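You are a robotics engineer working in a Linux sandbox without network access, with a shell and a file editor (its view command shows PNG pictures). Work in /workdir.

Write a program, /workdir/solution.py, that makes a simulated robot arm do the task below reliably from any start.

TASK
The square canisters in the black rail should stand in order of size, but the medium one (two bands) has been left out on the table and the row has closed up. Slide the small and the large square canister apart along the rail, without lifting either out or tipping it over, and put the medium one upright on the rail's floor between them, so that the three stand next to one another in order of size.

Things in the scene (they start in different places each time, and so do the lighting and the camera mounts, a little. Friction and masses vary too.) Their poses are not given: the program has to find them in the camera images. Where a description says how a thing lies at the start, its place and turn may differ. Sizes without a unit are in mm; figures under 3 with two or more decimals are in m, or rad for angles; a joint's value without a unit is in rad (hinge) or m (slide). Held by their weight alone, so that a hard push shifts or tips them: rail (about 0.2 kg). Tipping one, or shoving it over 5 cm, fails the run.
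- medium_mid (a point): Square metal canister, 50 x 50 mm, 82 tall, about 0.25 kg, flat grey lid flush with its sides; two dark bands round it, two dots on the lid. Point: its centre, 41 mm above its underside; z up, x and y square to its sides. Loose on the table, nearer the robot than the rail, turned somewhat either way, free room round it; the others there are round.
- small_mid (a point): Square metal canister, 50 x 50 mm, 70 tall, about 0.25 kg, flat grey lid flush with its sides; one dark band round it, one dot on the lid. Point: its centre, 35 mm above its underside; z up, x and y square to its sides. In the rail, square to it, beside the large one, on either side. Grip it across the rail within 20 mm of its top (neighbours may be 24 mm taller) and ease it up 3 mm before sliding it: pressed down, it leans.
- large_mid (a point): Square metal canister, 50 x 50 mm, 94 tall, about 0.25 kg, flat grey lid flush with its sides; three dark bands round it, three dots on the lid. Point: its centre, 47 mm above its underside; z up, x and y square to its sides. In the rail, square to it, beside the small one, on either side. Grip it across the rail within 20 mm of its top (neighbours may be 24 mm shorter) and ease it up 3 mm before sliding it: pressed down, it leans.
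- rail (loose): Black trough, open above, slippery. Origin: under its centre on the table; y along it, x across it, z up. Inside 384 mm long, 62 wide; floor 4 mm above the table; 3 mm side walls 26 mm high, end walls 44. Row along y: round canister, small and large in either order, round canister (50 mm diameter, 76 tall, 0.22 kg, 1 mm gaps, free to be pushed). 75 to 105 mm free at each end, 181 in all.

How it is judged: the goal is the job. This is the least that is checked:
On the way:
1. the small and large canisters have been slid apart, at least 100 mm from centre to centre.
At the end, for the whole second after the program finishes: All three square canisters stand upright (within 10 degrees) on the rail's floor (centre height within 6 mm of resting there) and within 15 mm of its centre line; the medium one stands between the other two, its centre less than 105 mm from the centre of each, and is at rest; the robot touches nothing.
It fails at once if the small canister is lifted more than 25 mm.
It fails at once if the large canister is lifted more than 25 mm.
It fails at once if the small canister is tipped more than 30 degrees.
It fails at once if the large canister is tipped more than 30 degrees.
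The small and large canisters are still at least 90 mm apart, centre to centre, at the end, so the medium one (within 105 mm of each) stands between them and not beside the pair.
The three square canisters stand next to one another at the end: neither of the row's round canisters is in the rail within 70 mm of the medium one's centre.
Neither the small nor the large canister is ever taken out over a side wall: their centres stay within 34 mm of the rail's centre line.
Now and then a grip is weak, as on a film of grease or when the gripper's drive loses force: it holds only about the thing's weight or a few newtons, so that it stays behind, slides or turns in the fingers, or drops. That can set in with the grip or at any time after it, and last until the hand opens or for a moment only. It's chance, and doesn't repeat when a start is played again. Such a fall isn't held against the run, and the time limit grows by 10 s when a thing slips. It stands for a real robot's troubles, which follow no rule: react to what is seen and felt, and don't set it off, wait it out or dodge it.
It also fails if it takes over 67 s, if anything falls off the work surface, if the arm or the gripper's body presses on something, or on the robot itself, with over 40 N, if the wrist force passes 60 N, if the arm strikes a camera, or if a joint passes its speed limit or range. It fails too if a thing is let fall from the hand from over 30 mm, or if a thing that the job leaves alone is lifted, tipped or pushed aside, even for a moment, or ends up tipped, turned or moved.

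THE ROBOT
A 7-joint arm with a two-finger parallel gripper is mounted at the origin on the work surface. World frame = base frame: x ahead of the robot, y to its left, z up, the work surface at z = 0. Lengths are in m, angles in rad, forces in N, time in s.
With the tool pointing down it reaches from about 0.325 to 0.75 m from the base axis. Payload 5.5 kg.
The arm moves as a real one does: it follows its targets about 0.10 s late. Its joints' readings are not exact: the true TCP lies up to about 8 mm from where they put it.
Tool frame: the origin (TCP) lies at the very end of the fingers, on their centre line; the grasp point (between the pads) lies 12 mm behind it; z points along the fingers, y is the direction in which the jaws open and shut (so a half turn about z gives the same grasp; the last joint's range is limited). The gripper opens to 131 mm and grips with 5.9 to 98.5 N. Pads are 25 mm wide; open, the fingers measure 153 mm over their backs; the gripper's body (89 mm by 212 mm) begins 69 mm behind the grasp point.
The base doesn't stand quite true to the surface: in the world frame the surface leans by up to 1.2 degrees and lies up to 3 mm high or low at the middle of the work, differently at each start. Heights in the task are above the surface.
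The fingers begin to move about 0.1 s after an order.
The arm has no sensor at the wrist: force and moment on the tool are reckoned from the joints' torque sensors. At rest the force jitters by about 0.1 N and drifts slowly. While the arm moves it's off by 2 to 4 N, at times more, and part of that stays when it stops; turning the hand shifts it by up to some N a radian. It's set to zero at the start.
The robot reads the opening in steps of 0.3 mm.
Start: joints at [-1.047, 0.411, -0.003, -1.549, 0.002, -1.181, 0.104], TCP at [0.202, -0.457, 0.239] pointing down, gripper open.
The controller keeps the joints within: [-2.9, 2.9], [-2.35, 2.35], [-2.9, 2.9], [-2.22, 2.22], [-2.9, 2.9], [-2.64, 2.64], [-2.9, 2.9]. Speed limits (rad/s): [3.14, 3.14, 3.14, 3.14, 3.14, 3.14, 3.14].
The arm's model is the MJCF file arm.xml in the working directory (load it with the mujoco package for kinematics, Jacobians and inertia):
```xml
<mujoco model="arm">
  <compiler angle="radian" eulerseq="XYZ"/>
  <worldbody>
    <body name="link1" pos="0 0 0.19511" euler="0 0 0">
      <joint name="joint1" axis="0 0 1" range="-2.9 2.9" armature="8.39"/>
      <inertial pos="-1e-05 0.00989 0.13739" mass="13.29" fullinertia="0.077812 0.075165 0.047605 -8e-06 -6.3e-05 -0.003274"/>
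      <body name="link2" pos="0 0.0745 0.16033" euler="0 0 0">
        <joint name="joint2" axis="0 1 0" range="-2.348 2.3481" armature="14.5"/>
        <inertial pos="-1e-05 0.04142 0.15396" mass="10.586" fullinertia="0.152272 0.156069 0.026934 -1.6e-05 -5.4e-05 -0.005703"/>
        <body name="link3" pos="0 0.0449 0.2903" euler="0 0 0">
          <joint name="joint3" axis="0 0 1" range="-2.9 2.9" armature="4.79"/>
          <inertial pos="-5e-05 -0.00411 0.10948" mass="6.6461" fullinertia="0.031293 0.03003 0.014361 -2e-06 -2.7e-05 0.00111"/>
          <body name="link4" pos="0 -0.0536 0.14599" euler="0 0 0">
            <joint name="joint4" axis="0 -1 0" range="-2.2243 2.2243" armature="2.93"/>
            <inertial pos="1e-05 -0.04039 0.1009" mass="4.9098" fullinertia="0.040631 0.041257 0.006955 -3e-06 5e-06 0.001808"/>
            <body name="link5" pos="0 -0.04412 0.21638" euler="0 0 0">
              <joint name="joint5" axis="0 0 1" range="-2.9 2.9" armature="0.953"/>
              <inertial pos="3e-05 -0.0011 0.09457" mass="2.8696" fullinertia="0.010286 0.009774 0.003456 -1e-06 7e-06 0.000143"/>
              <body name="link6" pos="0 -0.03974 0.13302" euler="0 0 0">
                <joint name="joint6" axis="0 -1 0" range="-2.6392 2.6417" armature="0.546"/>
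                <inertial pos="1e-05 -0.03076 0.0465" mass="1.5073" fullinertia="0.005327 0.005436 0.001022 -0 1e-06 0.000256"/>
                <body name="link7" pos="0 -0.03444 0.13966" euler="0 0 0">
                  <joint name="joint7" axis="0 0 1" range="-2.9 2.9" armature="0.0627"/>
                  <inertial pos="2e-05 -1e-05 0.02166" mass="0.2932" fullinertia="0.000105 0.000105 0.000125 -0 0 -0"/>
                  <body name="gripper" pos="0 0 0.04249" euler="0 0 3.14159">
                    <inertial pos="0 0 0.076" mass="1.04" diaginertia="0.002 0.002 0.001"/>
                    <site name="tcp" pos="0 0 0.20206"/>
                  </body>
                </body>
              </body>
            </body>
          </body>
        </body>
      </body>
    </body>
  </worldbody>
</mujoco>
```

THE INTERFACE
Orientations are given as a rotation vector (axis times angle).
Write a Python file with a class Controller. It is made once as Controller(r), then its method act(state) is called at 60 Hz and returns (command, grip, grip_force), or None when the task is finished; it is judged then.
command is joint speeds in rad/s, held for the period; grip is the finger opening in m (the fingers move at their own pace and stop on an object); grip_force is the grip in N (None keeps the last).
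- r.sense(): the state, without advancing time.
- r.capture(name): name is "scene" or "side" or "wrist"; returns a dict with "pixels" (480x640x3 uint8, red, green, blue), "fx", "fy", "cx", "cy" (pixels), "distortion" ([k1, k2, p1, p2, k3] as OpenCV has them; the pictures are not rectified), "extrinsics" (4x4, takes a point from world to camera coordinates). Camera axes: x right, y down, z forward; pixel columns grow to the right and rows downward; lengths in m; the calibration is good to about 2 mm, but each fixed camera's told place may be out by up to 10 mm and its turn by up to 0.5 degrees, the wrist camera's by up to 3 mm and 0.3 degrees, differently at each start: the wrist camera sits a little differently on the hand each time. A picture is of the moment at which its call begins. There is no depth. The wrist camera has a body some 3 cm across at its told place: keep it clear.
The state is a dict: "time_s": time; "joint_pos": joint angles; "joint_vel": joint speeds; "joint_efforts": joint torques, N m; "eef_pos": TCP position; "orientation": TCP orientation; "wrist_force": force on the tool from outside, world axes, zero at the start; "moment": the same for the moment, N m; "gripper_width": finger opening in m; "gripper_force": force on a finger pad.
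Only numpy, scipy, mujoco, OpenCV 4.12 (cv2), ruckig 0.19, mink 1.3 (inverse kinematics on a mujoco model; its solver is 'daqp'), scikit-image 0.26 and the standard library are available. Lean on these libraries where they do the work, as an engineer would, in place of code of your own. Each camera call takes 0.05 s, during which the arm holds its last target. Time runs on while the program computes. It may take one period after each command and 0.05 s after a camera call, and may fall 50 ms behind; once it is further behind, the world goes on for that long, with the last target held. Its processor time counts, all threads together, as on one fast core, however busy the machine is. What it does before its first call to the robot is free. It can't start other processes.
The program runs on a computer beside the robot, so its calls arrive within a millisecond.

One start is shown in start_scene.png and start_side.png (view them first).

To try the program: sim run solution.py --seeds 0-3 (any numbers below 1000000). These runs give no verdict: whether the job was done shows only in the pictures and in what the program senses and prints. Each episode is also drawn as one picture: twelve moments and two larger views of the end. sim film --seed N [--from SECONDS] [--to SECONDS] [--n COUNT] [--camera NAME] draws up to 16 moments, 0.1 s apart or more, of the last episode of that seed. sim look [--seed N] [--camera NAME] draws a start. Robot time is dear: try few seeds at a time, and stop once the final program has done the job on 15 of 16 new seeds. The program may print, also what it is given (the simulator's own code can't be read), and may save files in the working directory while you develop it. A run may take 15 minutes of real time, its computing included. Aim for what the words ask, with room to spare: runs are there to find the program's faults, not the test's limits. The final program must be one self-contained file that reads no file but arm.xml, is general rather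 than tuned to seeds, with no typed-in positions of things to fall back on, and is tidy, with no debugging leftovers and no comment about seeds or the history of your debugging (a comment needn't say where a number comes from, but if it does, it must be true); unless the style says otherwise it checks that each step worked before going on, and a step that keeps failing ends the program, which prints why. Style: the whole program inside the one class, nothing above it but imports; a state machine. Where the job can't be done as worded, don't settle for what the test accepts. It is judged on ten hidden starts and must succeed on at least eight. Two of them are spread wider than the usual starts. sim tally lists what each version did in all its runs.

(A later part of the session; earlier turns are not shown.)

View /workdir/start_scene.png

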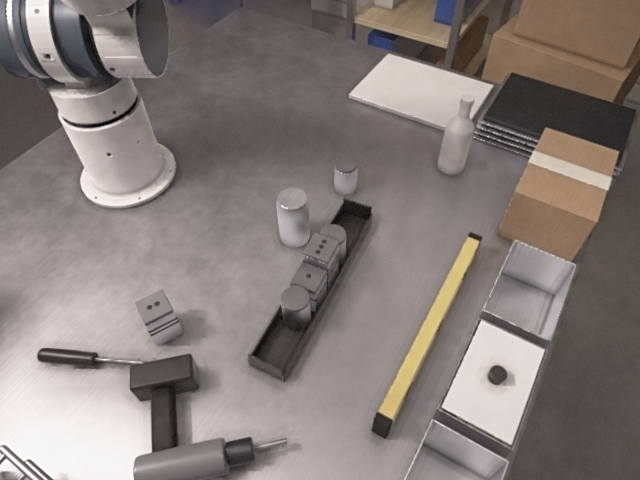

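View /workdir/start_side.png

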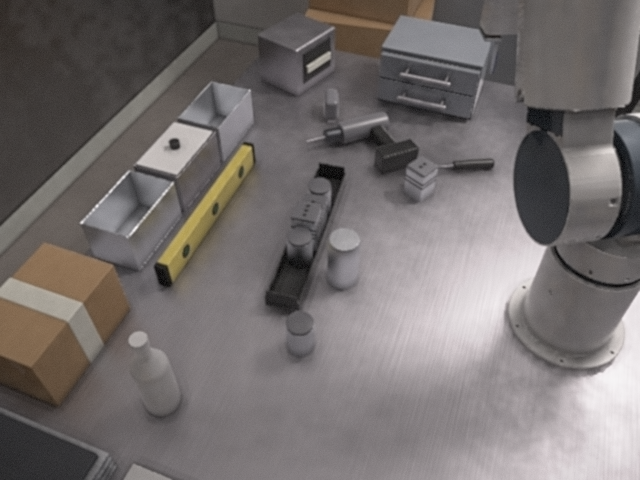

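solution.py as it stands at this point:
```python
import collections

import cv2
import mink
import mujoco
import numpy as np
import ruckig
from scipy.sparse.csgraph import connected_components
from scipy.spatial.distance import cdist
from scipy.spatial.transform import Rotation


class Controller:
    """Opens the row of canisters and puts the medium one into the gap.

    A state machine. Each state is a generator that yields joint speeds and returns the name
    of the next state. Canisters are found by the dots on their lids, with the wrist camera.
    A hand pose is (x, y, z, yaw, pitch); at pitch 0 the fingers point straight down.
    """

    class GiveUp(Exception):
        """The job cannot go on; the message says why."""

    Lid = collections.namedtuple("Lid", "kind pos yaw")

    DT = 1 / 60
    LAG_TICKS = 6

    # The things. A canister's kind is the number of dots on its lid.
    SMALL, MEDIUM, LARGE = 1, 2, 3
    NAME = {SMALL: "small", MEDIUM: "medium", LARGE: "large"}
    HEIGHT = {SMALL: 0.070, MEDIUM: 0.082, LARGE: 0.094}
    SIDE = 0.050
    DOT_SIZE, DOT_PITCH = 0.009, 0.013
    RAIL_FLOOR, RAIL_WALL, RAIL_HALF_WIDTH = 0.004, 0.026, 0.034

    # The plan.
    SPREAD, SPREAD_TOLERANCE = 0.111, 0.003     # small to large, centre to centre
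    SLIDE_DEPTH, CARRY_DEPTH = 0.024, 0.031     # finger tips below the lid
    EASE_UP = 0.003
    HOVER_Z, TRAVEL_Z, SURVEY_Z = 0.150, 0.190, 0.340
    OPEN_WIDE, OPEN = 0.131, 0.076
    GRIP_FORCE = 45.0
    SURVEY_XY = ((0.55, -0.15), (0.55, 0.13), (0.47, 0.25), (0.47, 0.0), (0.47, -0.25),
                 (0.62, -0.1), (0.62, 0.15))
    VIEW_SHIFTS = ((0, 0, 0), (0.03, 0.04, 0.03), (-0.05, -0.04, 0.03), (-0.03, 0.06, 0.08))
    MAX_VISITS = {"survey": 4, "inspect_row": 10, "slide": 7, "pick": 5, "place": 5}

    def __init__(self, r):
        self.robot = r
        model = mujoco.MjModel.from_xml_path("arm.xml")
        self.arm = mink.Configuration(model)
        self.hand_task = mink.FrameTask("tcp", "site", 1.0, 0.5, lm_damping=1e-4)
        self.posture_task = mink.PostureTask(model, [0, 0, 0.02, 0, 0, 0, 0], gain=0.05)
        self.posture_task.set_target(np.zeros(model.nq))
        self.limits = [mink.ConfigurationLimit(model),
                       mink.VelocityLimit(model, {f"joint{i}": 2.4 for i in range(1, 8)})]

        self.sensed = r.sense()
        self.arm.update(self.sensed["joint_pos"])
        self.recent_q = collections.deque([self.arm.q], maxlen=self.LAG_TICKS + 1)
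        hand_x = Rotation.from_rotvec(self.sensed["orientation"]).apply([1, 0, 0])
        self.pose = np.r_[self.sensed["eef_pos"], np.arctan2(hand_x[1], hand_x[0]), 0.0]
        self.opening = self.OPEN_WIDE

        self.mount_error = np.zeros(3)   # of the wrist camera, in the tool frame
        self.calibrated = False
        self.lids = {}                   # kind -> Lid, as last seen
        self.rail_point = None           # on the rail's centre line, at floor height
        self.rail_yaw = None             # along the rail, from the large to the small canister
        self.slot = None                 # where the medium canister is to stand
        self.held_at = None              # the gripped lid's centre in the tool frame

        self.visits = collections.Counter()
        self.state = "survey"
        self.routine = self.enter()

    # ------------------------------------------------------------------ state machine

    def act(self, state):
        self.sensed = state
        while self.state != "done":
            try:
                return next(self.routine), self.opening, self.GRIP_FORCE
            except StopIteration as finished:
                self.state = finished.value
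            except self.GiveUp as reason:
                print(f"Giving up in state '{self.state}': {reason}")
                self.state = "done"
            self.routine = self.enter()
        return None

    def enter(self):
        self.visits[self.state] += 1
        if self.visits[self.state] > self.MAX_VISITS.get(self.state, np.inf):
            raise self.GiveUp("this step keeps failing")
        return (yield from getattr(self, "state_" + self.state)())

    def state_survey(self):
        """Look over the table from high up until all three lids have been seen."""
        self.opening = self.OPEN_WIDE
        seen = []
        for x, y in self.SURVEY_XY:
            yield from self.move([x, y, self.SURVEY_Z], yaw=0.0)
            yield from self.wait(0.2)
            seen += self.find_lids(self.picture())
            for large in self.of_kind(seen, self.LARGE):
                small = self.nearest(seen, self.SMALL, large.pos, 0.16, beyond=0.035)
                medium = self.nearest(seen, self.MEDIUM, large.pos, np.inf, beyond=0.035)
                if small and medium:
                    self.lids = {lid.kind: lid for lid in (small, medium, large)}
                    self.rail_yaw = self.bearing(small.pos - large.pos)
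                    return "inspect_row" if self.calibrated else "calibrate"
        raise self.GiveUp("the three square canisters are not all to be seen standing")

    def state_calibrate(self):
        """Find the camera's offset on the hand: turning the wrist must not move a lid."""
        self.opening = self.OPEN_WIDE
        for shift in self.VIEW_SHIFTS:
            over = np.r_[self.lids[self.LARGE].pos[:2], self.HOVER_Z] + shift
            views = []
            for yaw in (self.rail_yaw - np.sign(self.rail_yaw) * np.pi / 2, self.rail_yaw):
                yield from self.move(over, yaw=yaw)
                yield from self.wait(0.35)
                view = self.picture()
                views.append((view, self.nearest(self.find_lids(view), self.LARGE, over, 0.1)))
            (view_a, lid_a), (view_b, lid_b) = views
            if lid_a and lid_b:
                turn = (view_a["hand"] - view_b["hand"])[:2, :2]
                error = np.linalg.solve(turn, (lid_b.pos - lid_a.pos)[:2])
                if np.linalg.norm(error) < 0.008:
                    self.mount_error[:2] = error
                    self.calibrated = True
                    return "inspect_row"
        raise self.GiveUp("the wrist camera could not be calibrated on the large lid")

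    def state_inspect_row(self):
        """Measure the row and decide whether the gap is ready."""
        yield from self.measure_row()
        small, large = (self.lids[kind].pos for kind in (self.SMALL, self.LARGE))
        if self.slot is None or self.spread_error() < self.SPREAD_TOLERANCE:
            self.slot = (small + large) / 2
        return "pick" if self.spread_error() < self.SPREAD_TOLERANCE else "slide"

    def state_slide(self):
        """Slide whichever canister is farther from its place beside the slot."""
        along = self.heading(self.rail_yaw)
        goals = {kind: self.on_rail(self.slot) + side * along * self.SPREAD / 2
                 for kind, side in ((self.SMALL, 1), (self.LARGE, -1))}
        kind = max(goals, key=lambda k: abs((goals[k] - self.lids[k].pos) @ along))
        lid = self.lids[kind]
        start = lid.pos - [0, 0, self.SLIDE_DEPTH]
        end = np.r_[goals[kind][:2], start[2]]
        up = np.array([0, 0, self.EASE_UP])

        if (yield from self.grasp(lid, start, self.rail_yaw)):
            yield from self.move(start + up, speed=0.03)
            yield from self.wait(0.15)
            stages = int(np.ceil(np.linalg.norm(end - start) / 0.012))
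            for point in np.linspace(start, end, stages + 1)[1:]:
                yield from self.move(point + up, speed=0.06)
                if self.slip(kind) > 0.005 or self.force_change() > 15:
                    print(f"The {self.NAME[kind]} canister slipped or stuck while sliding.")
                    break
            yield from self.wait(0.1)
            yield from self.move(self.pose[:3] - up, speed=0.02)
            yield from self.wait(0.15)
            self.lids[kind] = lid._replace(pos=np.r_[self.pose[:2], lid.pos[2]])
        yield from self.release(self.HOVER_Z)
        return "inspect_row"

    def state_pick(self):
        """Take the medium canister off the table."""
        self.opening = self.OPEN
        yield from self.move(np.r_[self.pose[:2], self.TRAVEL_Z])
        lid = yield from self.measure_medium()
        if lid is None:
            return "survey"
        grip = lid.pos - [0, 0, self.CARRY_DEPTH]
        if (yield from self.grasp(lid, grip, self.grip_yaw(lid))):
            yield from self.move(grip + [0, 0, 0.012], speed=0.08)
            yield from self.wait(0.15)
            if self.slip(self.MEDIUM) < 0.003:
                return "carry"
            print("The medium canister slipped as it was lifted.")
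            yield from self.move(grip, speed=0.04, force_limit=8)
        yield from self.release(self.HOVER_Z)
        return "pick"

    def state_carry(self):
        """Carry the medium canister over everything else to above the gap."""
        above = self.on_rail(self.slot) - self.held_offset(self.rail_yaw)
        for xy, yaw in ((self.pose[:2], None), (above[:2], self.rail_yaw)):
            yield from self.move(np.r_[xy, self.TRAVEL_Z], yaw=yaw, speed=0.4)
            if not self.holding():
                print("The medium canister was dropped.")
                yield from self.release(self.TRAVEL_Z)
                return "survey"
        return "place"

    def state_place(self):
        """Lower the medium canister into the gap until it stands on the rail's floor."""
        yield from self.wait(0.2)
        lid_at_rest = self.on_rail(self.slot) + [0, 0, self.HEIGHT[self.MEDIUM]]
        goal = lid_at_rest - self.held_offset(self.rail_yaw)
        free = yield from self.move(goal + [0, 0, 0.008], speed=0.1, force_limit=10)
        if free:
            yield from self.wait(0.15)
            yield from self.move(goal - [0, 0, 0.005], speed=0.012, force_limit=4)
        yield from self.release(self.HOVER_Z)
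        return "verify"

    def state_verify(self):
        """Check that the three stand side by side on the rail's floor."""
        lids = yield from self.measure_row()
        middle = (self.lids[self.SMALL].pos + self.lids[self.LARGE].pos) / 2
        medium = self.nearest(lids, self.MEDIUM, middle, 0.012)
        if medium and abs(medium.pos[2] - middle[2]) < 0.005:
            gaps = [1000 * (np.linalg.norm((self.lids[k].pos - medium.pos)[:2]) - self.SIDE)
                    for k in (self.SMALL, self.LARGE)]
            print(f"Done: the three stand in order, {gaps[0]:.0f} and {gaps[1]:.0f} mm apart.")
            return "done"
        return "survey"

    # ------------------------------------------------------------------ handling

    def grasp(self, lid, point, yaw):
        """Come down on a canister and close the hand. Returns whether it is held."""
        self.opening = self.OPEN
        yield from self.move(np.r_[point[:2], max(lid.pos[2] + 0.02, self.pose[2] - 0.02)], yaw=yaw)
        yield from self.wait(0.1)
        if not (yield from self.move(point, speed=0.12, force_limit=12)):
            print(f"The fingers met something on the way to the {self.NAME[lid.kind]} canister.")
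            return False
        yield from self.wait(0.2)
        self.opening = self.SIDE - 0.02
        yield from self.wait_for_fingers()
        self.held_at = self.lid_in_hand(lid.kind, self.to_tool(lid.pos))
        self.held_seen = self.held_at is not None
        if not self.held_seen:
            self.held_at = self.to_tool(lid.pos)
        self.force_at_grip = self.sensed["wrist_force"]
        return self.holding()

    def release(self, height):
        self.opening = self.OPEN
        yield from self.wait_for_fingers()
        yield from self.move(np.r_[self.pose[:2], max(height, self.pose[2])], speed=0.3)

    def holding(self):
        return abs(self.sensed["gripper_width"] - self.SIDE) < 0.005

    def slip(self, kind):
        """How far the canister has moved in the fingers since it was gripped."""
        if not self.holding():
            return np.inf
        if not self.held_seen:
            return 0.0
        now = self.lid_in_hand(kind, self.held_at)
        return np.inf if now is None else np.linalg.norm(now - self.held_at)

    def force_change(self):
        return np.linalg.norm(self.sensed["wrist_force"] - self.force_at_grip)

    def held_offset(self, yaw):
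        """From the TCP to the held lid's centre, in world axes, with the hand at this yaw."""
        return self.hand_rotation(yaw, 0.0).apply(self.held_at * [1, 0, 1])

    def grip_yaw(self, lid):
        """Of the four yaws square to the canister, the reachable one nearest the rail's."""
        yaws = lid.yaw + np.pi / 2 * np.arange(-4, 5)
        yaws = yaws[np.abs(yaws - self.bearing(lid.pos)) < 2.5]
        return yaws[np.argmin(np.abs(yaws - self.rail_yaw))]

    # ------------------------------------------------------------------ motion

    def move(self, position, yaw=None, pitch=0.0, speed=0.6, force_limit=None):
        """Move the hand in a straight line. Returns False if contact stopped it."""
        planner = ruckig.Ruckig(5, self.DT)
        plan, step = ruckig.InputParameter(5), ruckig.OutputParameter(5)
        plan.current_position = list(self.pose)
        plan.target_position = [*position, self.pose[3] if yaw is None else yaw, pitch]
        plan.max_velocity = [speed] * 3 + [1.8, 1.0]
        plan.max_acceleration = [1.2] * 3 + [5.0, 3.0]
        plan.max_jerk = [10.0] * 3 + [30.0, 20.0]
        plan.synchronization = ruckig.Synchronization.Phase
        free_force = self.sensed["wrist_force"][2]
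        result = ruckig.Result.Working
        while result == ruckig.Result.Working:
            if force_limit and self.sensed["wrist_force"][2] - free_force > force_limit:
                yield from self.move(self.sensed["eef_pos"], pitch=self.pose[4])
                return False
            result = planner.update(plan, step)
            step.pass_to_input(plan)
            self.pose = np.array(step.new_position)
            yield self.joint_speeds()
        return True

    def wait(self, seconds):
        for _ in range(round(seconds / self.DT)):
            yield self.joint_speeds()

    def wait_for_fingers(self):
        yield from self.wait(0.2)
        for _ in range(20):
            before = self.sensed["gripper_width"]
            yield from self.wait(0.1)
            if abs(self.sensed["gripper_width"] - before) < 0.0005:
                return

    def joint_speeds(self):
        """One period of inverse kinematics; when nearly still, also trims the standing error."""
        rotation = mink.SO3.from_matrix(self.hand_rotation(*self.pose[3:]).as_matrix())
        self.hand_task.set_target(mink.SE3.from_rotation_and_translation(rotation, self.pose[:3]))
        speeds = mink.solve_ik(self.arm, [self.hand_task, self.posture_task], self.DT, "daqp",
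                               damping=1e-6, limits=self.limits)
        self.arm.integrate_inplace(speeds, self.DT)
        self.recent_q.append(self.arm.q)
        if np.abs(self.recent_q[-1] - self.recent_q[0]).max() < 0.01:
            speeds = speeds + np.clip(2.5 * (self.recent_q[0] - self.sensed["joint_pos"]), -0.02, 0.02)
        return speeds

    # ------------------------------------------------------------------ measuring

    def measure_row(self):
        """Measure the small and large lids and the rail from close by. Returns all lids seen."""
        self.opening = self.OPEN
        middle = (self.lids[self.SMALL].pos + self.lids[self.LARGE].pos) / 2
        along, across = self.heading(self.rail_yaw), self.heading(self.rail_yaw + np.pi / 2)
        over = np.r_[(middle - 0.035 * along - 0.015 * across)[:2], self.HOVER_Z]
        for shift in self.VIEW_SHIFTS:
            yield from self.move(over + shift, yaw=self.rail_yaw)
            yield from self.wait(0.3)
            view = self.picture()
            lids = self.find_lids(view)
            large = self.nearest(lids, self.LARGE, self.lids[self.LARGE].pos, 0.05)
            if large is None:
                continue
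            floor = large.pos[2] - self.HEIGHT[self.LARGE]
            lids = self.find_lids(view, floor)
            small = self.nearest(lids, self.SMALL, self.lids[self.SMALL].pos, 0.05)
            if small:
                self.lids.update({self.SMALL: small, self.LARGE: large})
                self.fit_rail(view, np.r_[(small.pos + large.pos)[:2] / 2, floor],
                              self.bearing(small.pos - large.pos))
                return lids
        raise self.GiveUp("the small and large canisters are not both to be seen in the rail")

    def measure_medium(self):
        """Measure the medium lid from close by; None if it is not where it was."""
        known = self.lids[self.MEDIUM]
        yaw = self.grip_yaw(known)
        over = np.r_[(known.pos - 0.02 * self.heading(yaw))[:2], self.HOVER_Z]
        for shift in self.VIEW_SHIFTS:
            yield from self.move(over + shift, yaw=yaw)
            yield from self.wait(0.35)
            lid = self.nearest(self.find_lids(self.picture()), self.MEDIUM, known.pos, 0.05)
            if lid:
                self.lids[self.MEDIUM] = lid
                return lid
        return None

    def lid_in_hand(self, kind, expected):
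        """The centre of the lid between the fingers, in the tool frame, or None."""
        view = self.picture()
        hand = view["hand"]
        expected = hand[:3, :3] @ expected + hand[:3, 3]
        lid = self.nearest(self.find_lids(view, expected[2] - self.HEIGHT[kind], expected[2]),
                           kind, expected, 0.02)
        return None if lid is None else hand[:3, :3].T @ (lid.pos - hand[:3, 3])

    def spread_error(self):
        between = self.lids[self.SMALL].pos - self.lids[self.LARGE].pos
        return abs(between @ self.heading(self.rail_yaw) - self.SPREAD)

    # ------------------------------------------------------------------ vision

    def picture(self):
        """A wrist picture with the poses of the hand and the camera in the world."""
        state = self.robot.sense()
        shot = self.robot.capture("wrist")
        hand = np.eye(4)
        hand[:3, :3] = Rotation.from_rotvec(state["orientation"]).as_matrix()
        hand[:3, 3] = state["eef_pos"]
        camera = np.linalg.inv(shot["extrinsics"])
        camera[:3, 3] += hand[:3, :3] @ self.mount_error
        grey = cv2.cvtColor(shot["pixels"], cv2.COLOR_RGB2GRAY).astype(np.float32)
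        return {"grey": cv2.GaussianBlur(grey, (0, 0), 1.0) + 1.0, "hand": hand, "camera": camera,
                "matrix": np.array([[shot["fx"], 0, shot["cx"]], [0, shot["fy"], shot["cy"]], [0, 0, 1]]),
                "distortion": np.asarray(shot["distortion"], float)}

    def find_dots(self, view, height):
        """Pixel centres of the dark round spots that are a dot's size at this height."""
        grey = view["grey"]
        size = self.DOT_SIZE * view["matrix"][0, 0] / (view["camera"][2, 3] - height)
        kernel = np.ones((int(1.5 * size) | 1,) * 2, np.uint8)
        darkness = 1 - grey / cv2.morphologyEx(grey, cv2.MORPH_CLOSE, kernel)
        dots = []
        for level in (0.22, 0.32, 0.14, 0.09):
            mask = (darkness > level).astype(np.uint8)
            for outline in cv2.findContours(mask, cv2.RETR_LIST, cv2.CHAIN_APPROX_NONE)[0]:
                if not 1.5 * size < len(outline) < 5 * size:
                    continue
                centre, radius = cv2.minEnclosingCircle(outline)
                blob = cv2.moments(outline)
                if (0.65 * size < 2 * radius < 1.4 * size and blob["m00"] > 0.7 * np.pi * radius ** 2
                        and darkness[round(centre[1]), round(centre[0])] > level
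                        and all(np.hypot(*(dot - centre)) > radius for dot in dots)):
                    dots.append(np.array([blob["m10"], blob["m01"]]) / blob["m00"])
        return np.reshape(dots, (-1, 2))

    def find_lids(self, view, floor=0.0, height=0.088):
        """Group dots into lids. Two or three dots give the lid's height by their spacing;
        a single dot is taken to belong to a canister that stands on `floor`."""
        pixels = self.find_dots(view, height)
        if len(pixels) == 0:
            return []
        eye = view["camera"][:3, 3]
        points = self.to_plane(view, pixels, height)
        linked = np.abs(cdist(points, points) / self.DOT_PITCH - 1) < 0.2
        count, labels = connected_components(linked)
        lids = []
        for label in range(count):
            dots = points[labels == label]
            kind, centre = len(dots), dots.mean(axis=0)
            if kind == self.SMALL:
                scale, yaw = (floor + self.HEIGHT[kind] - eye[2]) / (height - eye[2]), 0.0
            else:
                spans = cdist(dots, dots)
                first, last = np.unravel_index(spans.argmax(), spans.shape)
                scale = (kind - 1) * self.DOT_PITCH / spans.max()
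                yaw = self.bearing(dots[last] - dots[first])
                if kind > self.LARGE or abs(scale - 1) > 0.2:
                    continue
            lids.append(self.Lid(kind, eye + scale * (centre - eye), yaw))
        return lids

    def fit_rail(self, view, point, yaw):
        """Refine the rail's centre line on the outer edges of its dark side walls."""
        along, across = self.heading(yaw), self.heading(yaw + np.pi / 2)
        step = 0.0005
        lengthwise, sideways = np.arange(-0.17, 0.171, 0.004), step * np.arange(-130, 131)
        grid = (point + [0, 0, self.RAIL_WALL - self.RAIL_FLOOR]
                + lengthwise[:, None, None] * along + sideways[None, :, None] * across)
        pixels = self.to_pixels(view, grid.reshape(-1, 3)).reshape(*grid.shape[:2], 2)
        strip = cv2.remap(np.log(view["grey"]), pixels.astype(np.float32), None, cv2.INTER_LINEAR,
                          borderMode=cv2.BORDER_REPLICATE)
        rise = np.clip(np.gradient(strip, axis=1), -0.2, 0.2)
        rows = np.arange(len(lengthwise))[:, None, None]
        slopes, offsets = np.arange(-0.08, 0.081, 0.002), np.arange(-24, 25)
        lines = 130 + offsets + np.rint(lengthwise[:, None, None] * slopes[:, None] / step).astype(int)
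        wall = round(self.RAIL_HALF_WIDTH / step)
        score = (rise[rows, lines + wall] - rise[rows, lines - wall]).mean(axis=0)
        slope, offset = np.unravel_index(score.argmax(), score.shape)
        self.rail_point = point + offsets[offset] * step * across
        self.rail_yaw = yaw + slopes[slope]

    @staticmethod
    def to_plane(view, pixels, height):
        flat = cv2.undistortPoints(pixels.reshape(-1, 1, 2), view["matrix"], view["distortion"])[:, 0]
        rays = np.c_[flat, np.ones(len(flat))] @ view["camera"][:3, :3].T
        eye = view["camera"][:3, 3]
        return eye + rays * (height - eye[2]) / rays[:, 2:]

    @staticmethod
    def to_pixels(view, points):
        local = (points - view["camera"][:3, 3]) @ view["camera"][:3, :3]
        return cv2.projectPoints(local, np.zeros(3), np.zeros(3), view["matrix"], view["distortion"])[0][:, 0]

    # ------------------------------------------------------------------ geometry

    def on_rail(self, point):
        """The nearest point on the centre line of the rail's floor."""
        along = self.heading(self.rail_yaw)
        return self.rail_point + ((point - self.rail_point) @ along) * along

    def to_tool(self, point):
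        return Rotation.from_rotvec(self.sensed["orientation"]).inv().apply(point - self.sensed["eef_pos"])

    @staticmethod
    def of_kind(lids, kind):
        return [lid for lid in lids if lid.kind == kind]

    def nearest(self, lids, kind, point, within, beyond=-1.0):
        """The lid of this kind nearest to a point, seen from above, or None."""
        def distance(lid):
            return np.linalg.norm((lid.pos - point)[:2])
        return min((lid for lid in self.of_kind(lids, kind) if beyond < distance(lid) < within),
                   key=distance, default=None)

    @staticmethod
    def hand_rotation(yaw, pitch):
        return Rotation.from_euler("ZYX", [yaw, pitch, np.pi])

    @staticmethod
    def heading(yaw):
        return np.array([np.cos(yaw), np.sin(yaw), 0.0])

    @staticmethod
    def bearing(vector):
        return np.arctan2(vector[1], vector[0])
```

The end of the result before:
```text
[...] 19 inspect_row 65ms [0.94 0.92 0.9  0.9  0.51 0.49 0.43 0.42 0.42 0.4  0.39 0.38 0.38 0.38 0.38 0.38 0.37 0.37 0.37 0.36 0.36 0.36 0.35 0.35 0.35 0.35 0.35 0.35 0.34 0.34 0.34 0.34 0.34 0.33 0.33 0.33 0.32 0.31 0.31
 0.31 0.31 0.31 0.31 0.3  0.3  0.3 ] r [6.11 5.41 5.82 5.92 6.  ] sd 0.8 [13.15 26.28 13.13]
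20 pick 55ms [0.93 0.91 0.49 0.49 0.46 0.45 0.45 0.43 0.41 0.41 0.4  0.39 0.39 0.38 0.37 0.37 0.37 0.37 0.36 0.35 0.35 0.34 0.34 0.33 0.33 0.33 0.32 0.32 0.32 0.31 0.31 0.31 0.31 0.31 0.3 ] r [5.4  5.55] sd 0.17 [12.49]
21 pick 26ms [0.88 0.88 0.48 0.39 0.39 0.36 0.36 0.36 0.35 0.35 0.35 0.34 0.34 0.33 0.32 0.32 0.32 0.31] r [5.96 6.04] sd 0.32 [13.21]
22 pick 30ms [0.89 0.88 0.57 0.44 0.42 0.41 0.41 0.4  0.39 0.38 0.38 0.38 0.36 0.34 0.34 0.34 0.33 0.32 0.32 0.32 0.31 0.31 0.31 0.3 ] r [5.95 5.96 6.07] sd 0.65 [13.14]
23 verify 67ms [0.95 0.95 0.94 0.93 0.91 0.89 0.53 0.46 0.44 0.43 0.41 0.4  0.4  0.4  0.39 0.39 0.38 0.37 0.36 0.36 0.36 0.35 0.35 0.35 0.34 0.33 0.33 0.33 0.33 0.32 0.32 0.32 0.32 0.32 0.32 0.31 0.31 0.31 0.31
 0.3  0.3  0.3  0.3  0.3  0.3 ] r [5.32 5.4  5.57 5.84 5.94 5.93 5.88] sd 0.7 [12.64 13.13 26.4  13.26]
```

```bash
cd /workdir; cat > ed.py <<'E'
import re
s=open('solution.py').read()
def sub(name,new):
    global s
    m=re.search(r'    def %s\(.*?(?=\n    (def |@static|# ---))'%name,s,re.S); assert m,name
    s=s[:m.start()]+new.strip('\n')+'\n'+s[m.end():]
def rep(a,b):
    global s
    assert a in s,a
    s=s.replace(a,b)
E
cat ed.py > e1.py; cat >> e1.py <<'E'
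rep('"kind pos yaw"','"kind pos yaw score"')
rep('from scipy.sparse','from scipy.ndimage import map_coordinates\nfrom scipy.sparse')
sub('find_dots','''
    def find_dots(self, view, height):
        """Dot-sized circles on a level plane, as points and scores. Only the outline counts,
        because glare can make a dot lighter than its lid."""
        radius = 6.0    # of a dot in the top view, in pixels
        rows, columns = view["grey"].shape
        corners = np.float32([[0, 0], [columns, 0], [columns, 0.87 * rows], [0, 0.87 * rows]])
        flat = self.to_plane(view, corners, height)
        right = self.bearing(view["camera"][:3, 0])
        flat = flat @ np.c_[self.heading(right), self.heading(right - np.pi / 2)]
        flat = (flat - flat.min(axis=0)) * 2 * radius / self.DOT_SIZE
        warp = cv2.getPerspectiveTransform(corners, np.float32(flat))
        top = cv2.warpPerspective(view["grey"], warp, np.int32(flat.max(axis=0)),
                                  borderMode=cv2.BORDER_REPLICATE)

        # How well the gradients on a ring line up with its radii, whatever their sign.
        gy, gx = np.gradient(top)
        power = gx ** 2 + gy ** 2 + 0.015 ** 2
        v, u = np.mgrid[-9:10, -9:10]
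        ring = np.exp(-0.5 * ((np.hypot(u, v) - radius) / 0.9) ** 2 + 2j * np.arctan2(v, u))
        ring /= np.abs(ring).sum()
        score = (cv2.filter2D((gx ** 2 - gy ** 2) / power, -1, ring.real.copy())
                 + cv2.filter2D(2 * gx * gy / power, -1, ring.imag.copy()))
        peaks = np.argwhere((score > 0.55) & (score == cv2.dilate(score, np.ones((9, 9)))))

        # Centre each circle on the edge found along its spokes.
        angles = np.linspace(0, 2 * np.pi, 32, endpoint=False)
        spokes, radii = np.c_[np.sin(angles), np.cos(angles)], radius * np.linspace(0.6, 1.4, 21)
        points, scores = [], []
        for peak in peaks:
            centre = peak.astype(float)
            for _ in range(2):
                profiles = map_coordinates(top, (centre + spokes[:, None] * radii[:, None]).T, order=1)
                weights = np.gradient(profiles, axis=0) ** 4 + 1e-20
                edge = radii @ weights / weights.sum(axis=0)
                centre += 2 * edge @ spokes / len(spokes)
            if edge.std() < 0.55:
                pixel = cv2.perspectiveTransform(centre[None, None, ::-1], np.linalg.inv(warp))
                points.append(self.to_plane(view, pixel, height)[0])
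                scores.append(score[tuple(peak)])
        return np.reshape(points, (-1, 3)), np.array(scores)
''')
rep('''        pixels = self.find_dots(view, height)
        if len(pixels) == 0:
            return []
        eye = view["camera"][:3, 3]
        points = self.to_plane(view, pixels, height)
''','''        points, scores = self.find_dots(view, height)
        if len(points) == 0:
            return []
        eye = view["camera"][:3, 3]
''')
rep('(centre - eye), yaw))','(centre - eye), yaw,\n                                 scores[labels == label].mean()))')
rep('cv2.GaussianBlur(grey, (0, 0), 1.0) + 1.0','np.log1p(cv2.GaussianBlur(grey, (0, 0), 1.0))')
rep('np.log(view["grey"])','view["grey"]')
sub('nearest','''
    def best(self, lids, kind, point, within, beyond=-1.0):
        """The clearest lid of this kind at such a distance from a point, or None."""
        return max((lid for lid in self.of_kind(lids, kind)
                    if beyond < np.linalg.norm((lid.pos - point)[:2]) < within),
                   key=lambda lid: lid.score, default=None)
''')
rep('self.nearest(','self.best(')
sub('state_slide','''
    def state_slide(self):
        """Slide the small canister to its place, or else the large one. The large one goes
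        last because the small lid is in view while it is held, so the gap can be measured."""
        along = self.heading(self.rail_yaw)
        small, large = self.lids[self.SMALL], self.lids[self.LARGE]
        lid, left = small, (self.slot - small.pos) @ along + self.SPREAD / 2
        if abs(left) < 0.008:
            lid, left = large, (small.pos - large.pos) @ along - self.SPREAD
        grip = lid.pos - [0, 0, self.SLIDE_DEPTH]

        if (yield from self.grasp(lid, grip, self.rail_yaw)):
            yield from self.move(grip + [0, 0, self.EASE_UP], speed=0.03)
            yield from self.wait(0.15)
            for _ in range(8):
                stage = np.clip(left, -0.011, 0.011)
                point = self.on_rail(self.pose[:3] + stage * along)
                yield from self.move(np.r_[point[:2], self.pose[2]], speed=0.06)
                yield from self.wait(0.15)
                left -= stage
                slip, held, lids = self.look_at_grip(lid.kind)
                if slip > 0.005 or self.force_change() > 15:
                    print(f"The {self.NAME[lid.kind]} canister slipped or stuck while sliding.")
                    break
                other = self.best(lids, self.SMALL, small.pos, 0.01)
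                if lid is large and held and other:
                    left = (other.pos - held.pos) @ along - self.SPREAD
                if abs(left) < 0.001:
                    break
            yield from self.move(np.r_[self.pose[:2], grip[2]], speed=0.02)
            yield from self.wait(0.15)
            self.lids[lid.kind] = lid._replace(pos=np.r_[self.pose[:2], lid.pos[2]])
        yield from self.release(self.HOVER_Z)
        return "inspect_row"
''')
rep('if self.slip(self.MEDIUM) < 0.003:','if self.look_at_grip(self.MEDIUM)[0] < 0.003:')
sub('state_place','''
    def state_place(self):
        """Line the medium canister up by the small lid, then lower it until it stands."""
        small = self.lids[self.SMALL]
        lid_at_rest = self.on_rail(self.slot) + [0, 0, self.HEIGHT[self.MEDIUM]]
        goal = lid_at_rest - self.held_offset(self.rail_yaw)
        for _ in range(3):
            yield from self.move(goal + [0, 0, self.HEIGHT[self.LARGE] + 0.012], speed=0.2)
            yield from self.wait(0.2)
            _, held, lids = self.look_at_grip(self.MEDIUM)
            other = self.best(lids, self.SMALL, small.pos, 0.01)
            if not (held and other):
                break
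            error = ((lid_at_rest - small.pos) - (held.pos - other.pos))[:2]
            goal[:2] += error
            if np.linalg.norm(error) < 0.0015:
                break
        free = yield from self.move(goal + [0, 0, 0.008], speed=0.1, force_limit=10)
        if free:
            yield from self.wait(0.15)
            yield from self.move(goal - [0, 0, 0.005], speed=0.012, force_limit=4)
        yield from self.release(self.HOVER_Z)
        return "verify"
''')
rep('''        self.held_at = self.lid_in_hand(lid.kind, self.to_tool(lid.pos))
        self.held_seen = self.held_at is not None
        if not self.held_seen:
            self.held_at = self.to_tool(lid.pos)
''','''        self.held_at = self.to_tool(lid.pos)
        held = self.look_at_grip(lid.kind)[1]
        if held:
            self.held_at = self.to_tool(held.pos)
''')
sub('slip','''
    def look_at_grip(self, kind):
        """Returns how far the canister has moved in the fingers since it was gripped, its lid
        (None if not made out) and the lids on the small canister's level."""
        view = self.picture()
        turn, tcp = view["hand"][:3, :3], view["hand"][:3, 3]
        expected = tcp + turn @ self.held_at
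        lids = self.find_lids(view, expected[2] - self.HEIGHT[kind], expected[2])
        held = self.best(lids, kind, expected, 0.02)
        slip = np.linalg.norm(held.pos - expected) if held else 0.0
        lids = self.find_lids(view, self.rail_point[2], self.lids[self.SMALL].pos[2])
        return slip if self.holding() else np.inf, held, lids
''')
sub('lid_in_hand','')
rep('self.sensed["eef_pos"], pitch','self.sensed["eef_pos"] + [0, 0, 0.0007], pitch')
open('solution.py','w').write(s)
s=open('devtail.txt').read()
a=s.index('    def lid_in_hand');b=s.index('    def act')
s=s[:a]+'''    def look_at_grip(s,k):
        o=super().look_at_grip(k); sm=s.best(o[2],1,s.lids[1].pos,.01)
        s.P('  grip',k,'slip %.1f'%(o[0]*1e3),None if o[1] is None else (s.to_tool(o[1].pos)*1e3).round(1),'small',None if not(sm and o[1]) else (s.hand_rotation(s.rail_yaw,0).inv().apply(sm.pos-o[1].pos)*1e3).round(1),'w %.1f f %.1f'%(s.sensed['gripper_width']*1e3,s.sensed['gripper_force'])); return o
'''+s[b:]
s=s.replace("v['grey'].clip","np.expm1(v['grey']).clip")
open('devtail.txt','w').write(s)
E
python e1.py; cat solution.py devtail.txt > dev.py; sim run dev.py --seeds 3-6
```

```text
seed 3: ran (31.03 s)
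  peaks (forces smoothed over 0.04 s; joint_speed as a share of its limit): {'wrist_N': 21.39, 'joint_speed': 0.57}
  printed:
    0.00 >> survey
    1.42 >> calibrate
    4.55 >> inspect_row
    5.27 row S [ 0.5617 -0.0068  0.0719] L [ 0.5627 -0.0581  0.0959] Lyaw -0.2 rail off [0.9998 0.0208] dyaw 0.7 yaw 91.9 spread 51.3
    5.27 >> slide
    7.52   grip 1 slip 0.8 [  0.2  -0.  -23.8] small [-0. -0.  0.] w 49.8 f 44.9
    8.43   grip 1 slip 0.0 [  0.2  -0.1 -23.8] small None w 49.8 f 44.9
    8.98   grip 1 slip 0.0 [  0.2  -0.1 -23.8] small None w 49.8 f 44.9
    9.48   grip 1 slip 0.1 [  0.2  -0.  -23.8] small None w 49.8 f 44.9
    11.15 >> inspect_row
    12.10 row S [0.5623 0.024  0.0715] L [ 0.5626 -0.0582  0.0955] Lyaw -0.2 rail off [0. 0.] dyaw 1.7 yaw 91.9 spread 82.2
    12.10 >> slide
    13.98   grip 3 slip 0.5 [  0.6  -0.1 -24. ] small [82.2  2.9 24.4] w 49.8 f 44.9
    14.90   grip 3 slip 0.4 [  0.5  -0.  -23.6] small [93.8  0.6 29. ] w 49.8 f 44.8
    15.45   grip 3 slip 0.4 [  0.4  -0.  -23.6] small [105.3   2.4  26.1] w 49.8 f 44.8
    15.92   grip 3 slip 0.8 [  0.3   0.  -23.3] small [108.2   1.8  25.6] w 49.8 f 44.8
    16.33   grip 3 slip 0.7 [  0.3  -0.  -23.3] small [111.9   1.7  26.1] w 49.8 f 44.8
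    17.93 >> inspect_row
    18.65 row S [0.5626 0.0242 0.071 ] L [ 0.5658 -0.0882  0.095 ] Lyaw 0.1 rail off [-0.9996 -0.0288] dyaw 0.1 yaw 91.8 spread 112.4
    18.65 >> pick
    22.45   grip 2 slip 1.0 [ -0.6  -0.2 -32.4] small None w 49.8 f 44.8
    23.00   grip 2 slip 0.8 [ -1.   -0.1 -31.7] small None w 49.8 f 44.8
    23.00 >> carry
    24.62 >> place
    25.30   grip 2 slip 6.6 [ -1.1   0.3 -25.8] small [ 55.4  -0.4 111. ] w 49.8 f 45.0
    25.73   grip 2 slip 6.4 [ -1.    0.3 -26. ] small [ 55.    1.6 111.8] w 49.8 f 45.0
    28.90 >> verify
    29.68 row S [0.5626 0.0242 0.0711] L [ 0.5658 -0.0882  0.0951] Lyaw -0.2 rail off [-0.9996 -0.0287] dyaw 0.2 yaw 91.9 spread 112.4
    Done: the three stand in order, 8 and 4 mm apart.
    data/d_17418779.pk mount [ 0.467  -0.4196  0.    ] medium Lid(kind=2, pos=array([0.4455, 0.0806, 0.0781]), yaw=np.float64(-1.6150917890895904), score=np.float32(0.90926))
seed 4: ran (31.9 s)
  peaks (forces smoothed over 0.04 s; joint_speed as a share of its limit): {'wrist_N': 11.91, 'joint_speed': 0.57}
  printed:
    0.00 >> survey
    1.42 >> calibrate
    4.67 >> inspect_row
    5.37 row S [0.6733 0.0514 0.0707] L [0.6822 0.1016 0.0947] Lyaw -0.2 rail off [-0.9848  0.1736] dyaw 0.5 yaw -99.5 spread 50.9
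    5.37 >> slide
    7.63   grip 1 slip 1.3 [  1.6  -0.2 -24.8] small [-0.  0.  0.] w 49.8 f 44.9
    8.55   grip 1 slip 0.1 [  1.6  -0.1 -24.8] small None w 49.8 f 44.9
    9.10   grip 1 slip 0.1 [  1.6  -0.1 -24.8] small None w 49.8 f 44.9
    9.60   grip 1 slip 0.1 [  1.6  -0.1 -24.8] small None w 49.8 f 44.9
    11.28 >> inspect_row
    12.23 row S [0.6674 0.022  0.0707] L [0.6823 0.1015 0.0947] Lyaw -0.1 rail off [-0.4914  0.0923] dyaw 1.0 yaw -99.6 spread 81.0
    12.23 >> slide
    14.12   grip 3 slip 1.3 [  0.5  -0.1 -22.2] small [81.4  1.9 22.8] w 49.8 f 44.9
    15.03   grip 3 slip 0.2 [  0.5  -0.1 -22.3] small [94.   1.1 28. ] w 49.8 f 44.9
    15.58   grip 3 slip 0.1 [  0.5  -0.1 -22.2] small [103.1   0.6  24.9] w 49.8 f 44.9
    16.08   grip 3 slip 0.3 [  0.4  -0.1 -21.9] small [110.4   0.7  24.9] w 49.8 f 44.9
    17.68 >> inspect_row
    18.38 row S [0.6672 0.022  0.0697] L [0.6876 0.1322 0.0937] Lyaw 0.1 rail off [-0.4916  0.0913] dyaw 0.9 yaw -99.6 spread 112.1
    18.38 >> pick
    22.65   grip 2 slip 1.3 [  0.5  -0.  -30.3] small None w 49.8 f 44.9
    23.20   grip 2 slip 0.1 [  0.5  -0.  -30.2] small None w 49.8 f 44.9
    23.20 >> carry
    25.47 >> place
    26.15   grip 2 slip 2.3 [ -0.6   0.2 -28.3] small [ 55.6   0.8 115.3] w 49.8 f 44.9
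    29.77 >> verify
    30.55 row S [0.6671 0.022  0.0698] L [0.6876 0.1322 0.0938] Lyaw 0.1 rail off [-0.4916  0.0915] dyaw 0.9 yaw -99.6 spread 112.1
    Done: the three stand in order, 8 and 5 mm apart.
    data/d_17416150.pk mount [-0.4727 -0.5703  0.    ] medium Lid(kind=2, pos=array([ 0.474 , -0.3082,  0.0827]), yaw=np.float64(1.5595123075814596), score=np.float32(0.9010891))
seed 5: ran (32.83 s)
  peaks (forces smoothed over 0.04 s; joint_speed as a share of its limit): {'wrist_N': 8.12, 'joint_speed': 0.57}
  printed:
    0.00 >> survey
    1.42 >> calibrate
    4.55 >> inspect_row
    5.27 row S [0.622  0.0014 0.0668] L [ 0.6173 -0.0503  0.0908] Lyaw -0.1 rail off [0. 0.] dyaw -0.1 yaw 84.7 spread 51.9
    5.27 >> slide
    7.57   grip 1 slip 2.3 [ -1.9   0.6 -24.2] small [0. 0. 0.] w 49.8 f 45.0
    8.48   grip 1 slip 0.1 [ -1.9   0.5 -24.2] small [-3.   0.8  5.8] w 49.8 f 45.0
    9.03   grip 1 slip 0.0 [ -1.9   0.6 -24.2] small None w 49.8 f 45.0
    9.53   grip 1 slip 0.0 [ -1.9   0.6 -24.2] small None w 49.8 f 45.0
    11.22 >> inspect_row
    12.17 row S [0.6282 0.0322 0.0664] L [ 0.6171 -0.0507  0.0904] Lyaw 0.7 rail off [ 0.4955 -0.0666] dyaw 1.5 yaw 83.8 spread 83.6
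    12.17 >> slide
    14.08   grip 3 slip 1.2 [ -0.1   0.4 -24.9] small [83.7  2.1 25. ] w 49.8 f 44.8
    15.00   grip 3 slip 0.1 [ -0.1   0.4 -24.8] small [96.6  0.3 29.5] w 49.8 f 44.8
    15.55   grip 3 slip 0.1 [ -0.1   0.4 -24.8] small [108.1   0.6  29.4] w 49.8 f 44.8
    15.97   grip 3 slip 0.3 [ -0.2   0.4 -24.6] small [107.1   1.1  26.8] w 49.8 f 44.8
    16.40   grip 3 slip 0.2 [ -0.1   0.4 -24.7] small [113.3   1.1  26.7] w 49.8 f 44.8
    16.80   grip 3 slip 0.2 [ -0.1   0.4 -24.7] small [111.    1.6  26.4] w 49.8 f 44.8
    18.42 >> inspect_row
    19.12 row S [0.6284 0.0325 0.0653] L [ 0.616  -0.0772  0.0893] Lyaw -0.1 rail off [ 0.4968 -0.0564] dyaw 0.9 yaw 84.4 spread 110.4
    19.12 >> pick
    23.22   grip 2 slip 1.3 [ -1.    0.3 -30.7] small None w 49.8 f 45.0
    23.77   grip 2 slip 1.0 [ -0.5   0.2 -31.6] small None w 49.8 f 45.0
    23.77 >> carry
    25.73 >> place
    26.43   grip 2 slip 0.1 [ -0.9   0.4 -30.7] small [ 53.7  -0.8 116.5] w 49.8 f 45.0
    26.85   grip 2 slip 0.2 [ -0.9   0.4 -30.9] small [ 53.6   0.7 118.5] w 49.8 f 45.0
    27.28   grip 2 slip 0.2 [ -0.8   0.4 -30.9] small [ 58.9   0.7 119.2] w 49.8 f 45.0
    30.68 >> verify
    31.48 row S [0.6284 0.0325 0.0659] L [ 0.616  -0.077   0.0899] Lyaw -0.0 rail off [ 0.4968 -0.0563] dyaw 0.9 yaw 84.5 spread 110.2
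    Done: the three stand in order, 2 and 8 mm apart.
    data/d_17416756.pk mount [-1.3879 -1.2023  0.    ] medium Lid(kind=2, pos=array([ 0.5482, -0.28  ,  0.0706]), yaw=np.float64(-1.3161394827850417), score=np.float32(0.8985414))
seed 6: ran (31.43 s)
  peaks (forces smoothed over 0.04 s; joint_speed as a share of its limit): {'wrist_N': 12.05, 'joint_speed': 0.57}
  printed:
    0.00 >> survey
    1.42 >> calibrate
    4.55 >> inspect_row
    5.27 row S [0.5466 0.0827 0.0758] L [0.5443 0.0315 0.0998] Lyaw -0.1 rail off [-0.999   0.0447] dyaw -0.2 yaw 87.2 spread 51.2
    5.27 >> slide
    7.48   grip 1 slip 0.6 [ -0.5   0.5 -25.1] small [-0.  0.  0.] w 49.8 f 44.9
    8.40   grip 1 slip 0.0 [ -0.5   0.5 -25.1] small [-3.2  0.9  5.9] w 49.8 f 44.9
    8.95   grip 1 slip 0.0 [ -0.5   0.5 -25.1] small None w 49.8 f 44.9
    9.45   grip 1 slip 0.0 [ -0.5   0.5 -25.1] small None w 49.8 f 44.9
    11.12 >> inspect_row
    12.07 row S [0.5502 0.1138 0.0755] L [0.5442 0.0313 0.0995] Lyaw 0.1 rail off [-2.4934  0.1812] dyaw 1.0 yaw 86.9 spread 82.7
    12.07 >> slide
    13.92   grip 3 slip 1.2 [  1.    0.6 -23.3] small [83.   0.9 23.6] w 49.8 f 44.8
    14.83   grip 3 slip 0.1 [  1.1   0.6 -23.4] small [91.8  2.6 27.4] w 49.8 f 44.8
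    15.38   grip 3 slip 0.3 [  1.2   0.6 -23.6] small [103.9   3.2  26.6] w 49.8 f 44.8
    15.88   grip 3 slip 0.5 [  1.2   0.6 -23.7] small None w 49.8 f 44.8
    17.47 >> inspect_row
    18.17 row S [0.5504 0.1139 0.0755] L [0.5412 0.0022 0.0995] Lyaw 0.2 rail off [-1.4949  0.1231] dyaw 1.6 yaw 86.9 spread 112.1
    18.17 >> pick
    22.30   grip 2 slip 3.0 [ -1.4   0.8 -29.9] small None w 49.8 f 45.2
    22.85   grip 2 slip 0.4 [ -1.2   0.8 -30.3] small None w 49.8 f 45.2
    22.85 >> carry
    24.98 >> place
    25.63   grip 2 slip 0.0 [ -1.5   0.8 -29.9] small [ 56.2   1.6 116.5] w 49.8 f 45.2
    29.28 >> verify
    30.08 row S [0.5503 0.1139 0.0758] L [0.5412 0.0024 0.0998] Lyaw -0.0 rail off [-1.495   0.1221] dyaw 1.7 yaw 87.1 spread 111.9
    Done: the three stand in order, 5 and 7 mm apart.
    data/d_17418103.pk mount [ 0.4523 -1.1443  0.    ] medium Lid(kind=2, pos=array([ 0.5613, -0.2766,  0.0829]), yaw=np.float64(-1.6667631120408597), score=np.float32(0.89429766))
seed 3 drawn, picture: /workdir/pics/film_13_3.png
seed 4 drawn, picture: /workdir/pics/film_13_4.png
seed 5 drawn, picture: /workdir/pics/film_13_5.png
seed 6 drawn, picture: /workdir/pics/film_13_6.png
4 run
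```

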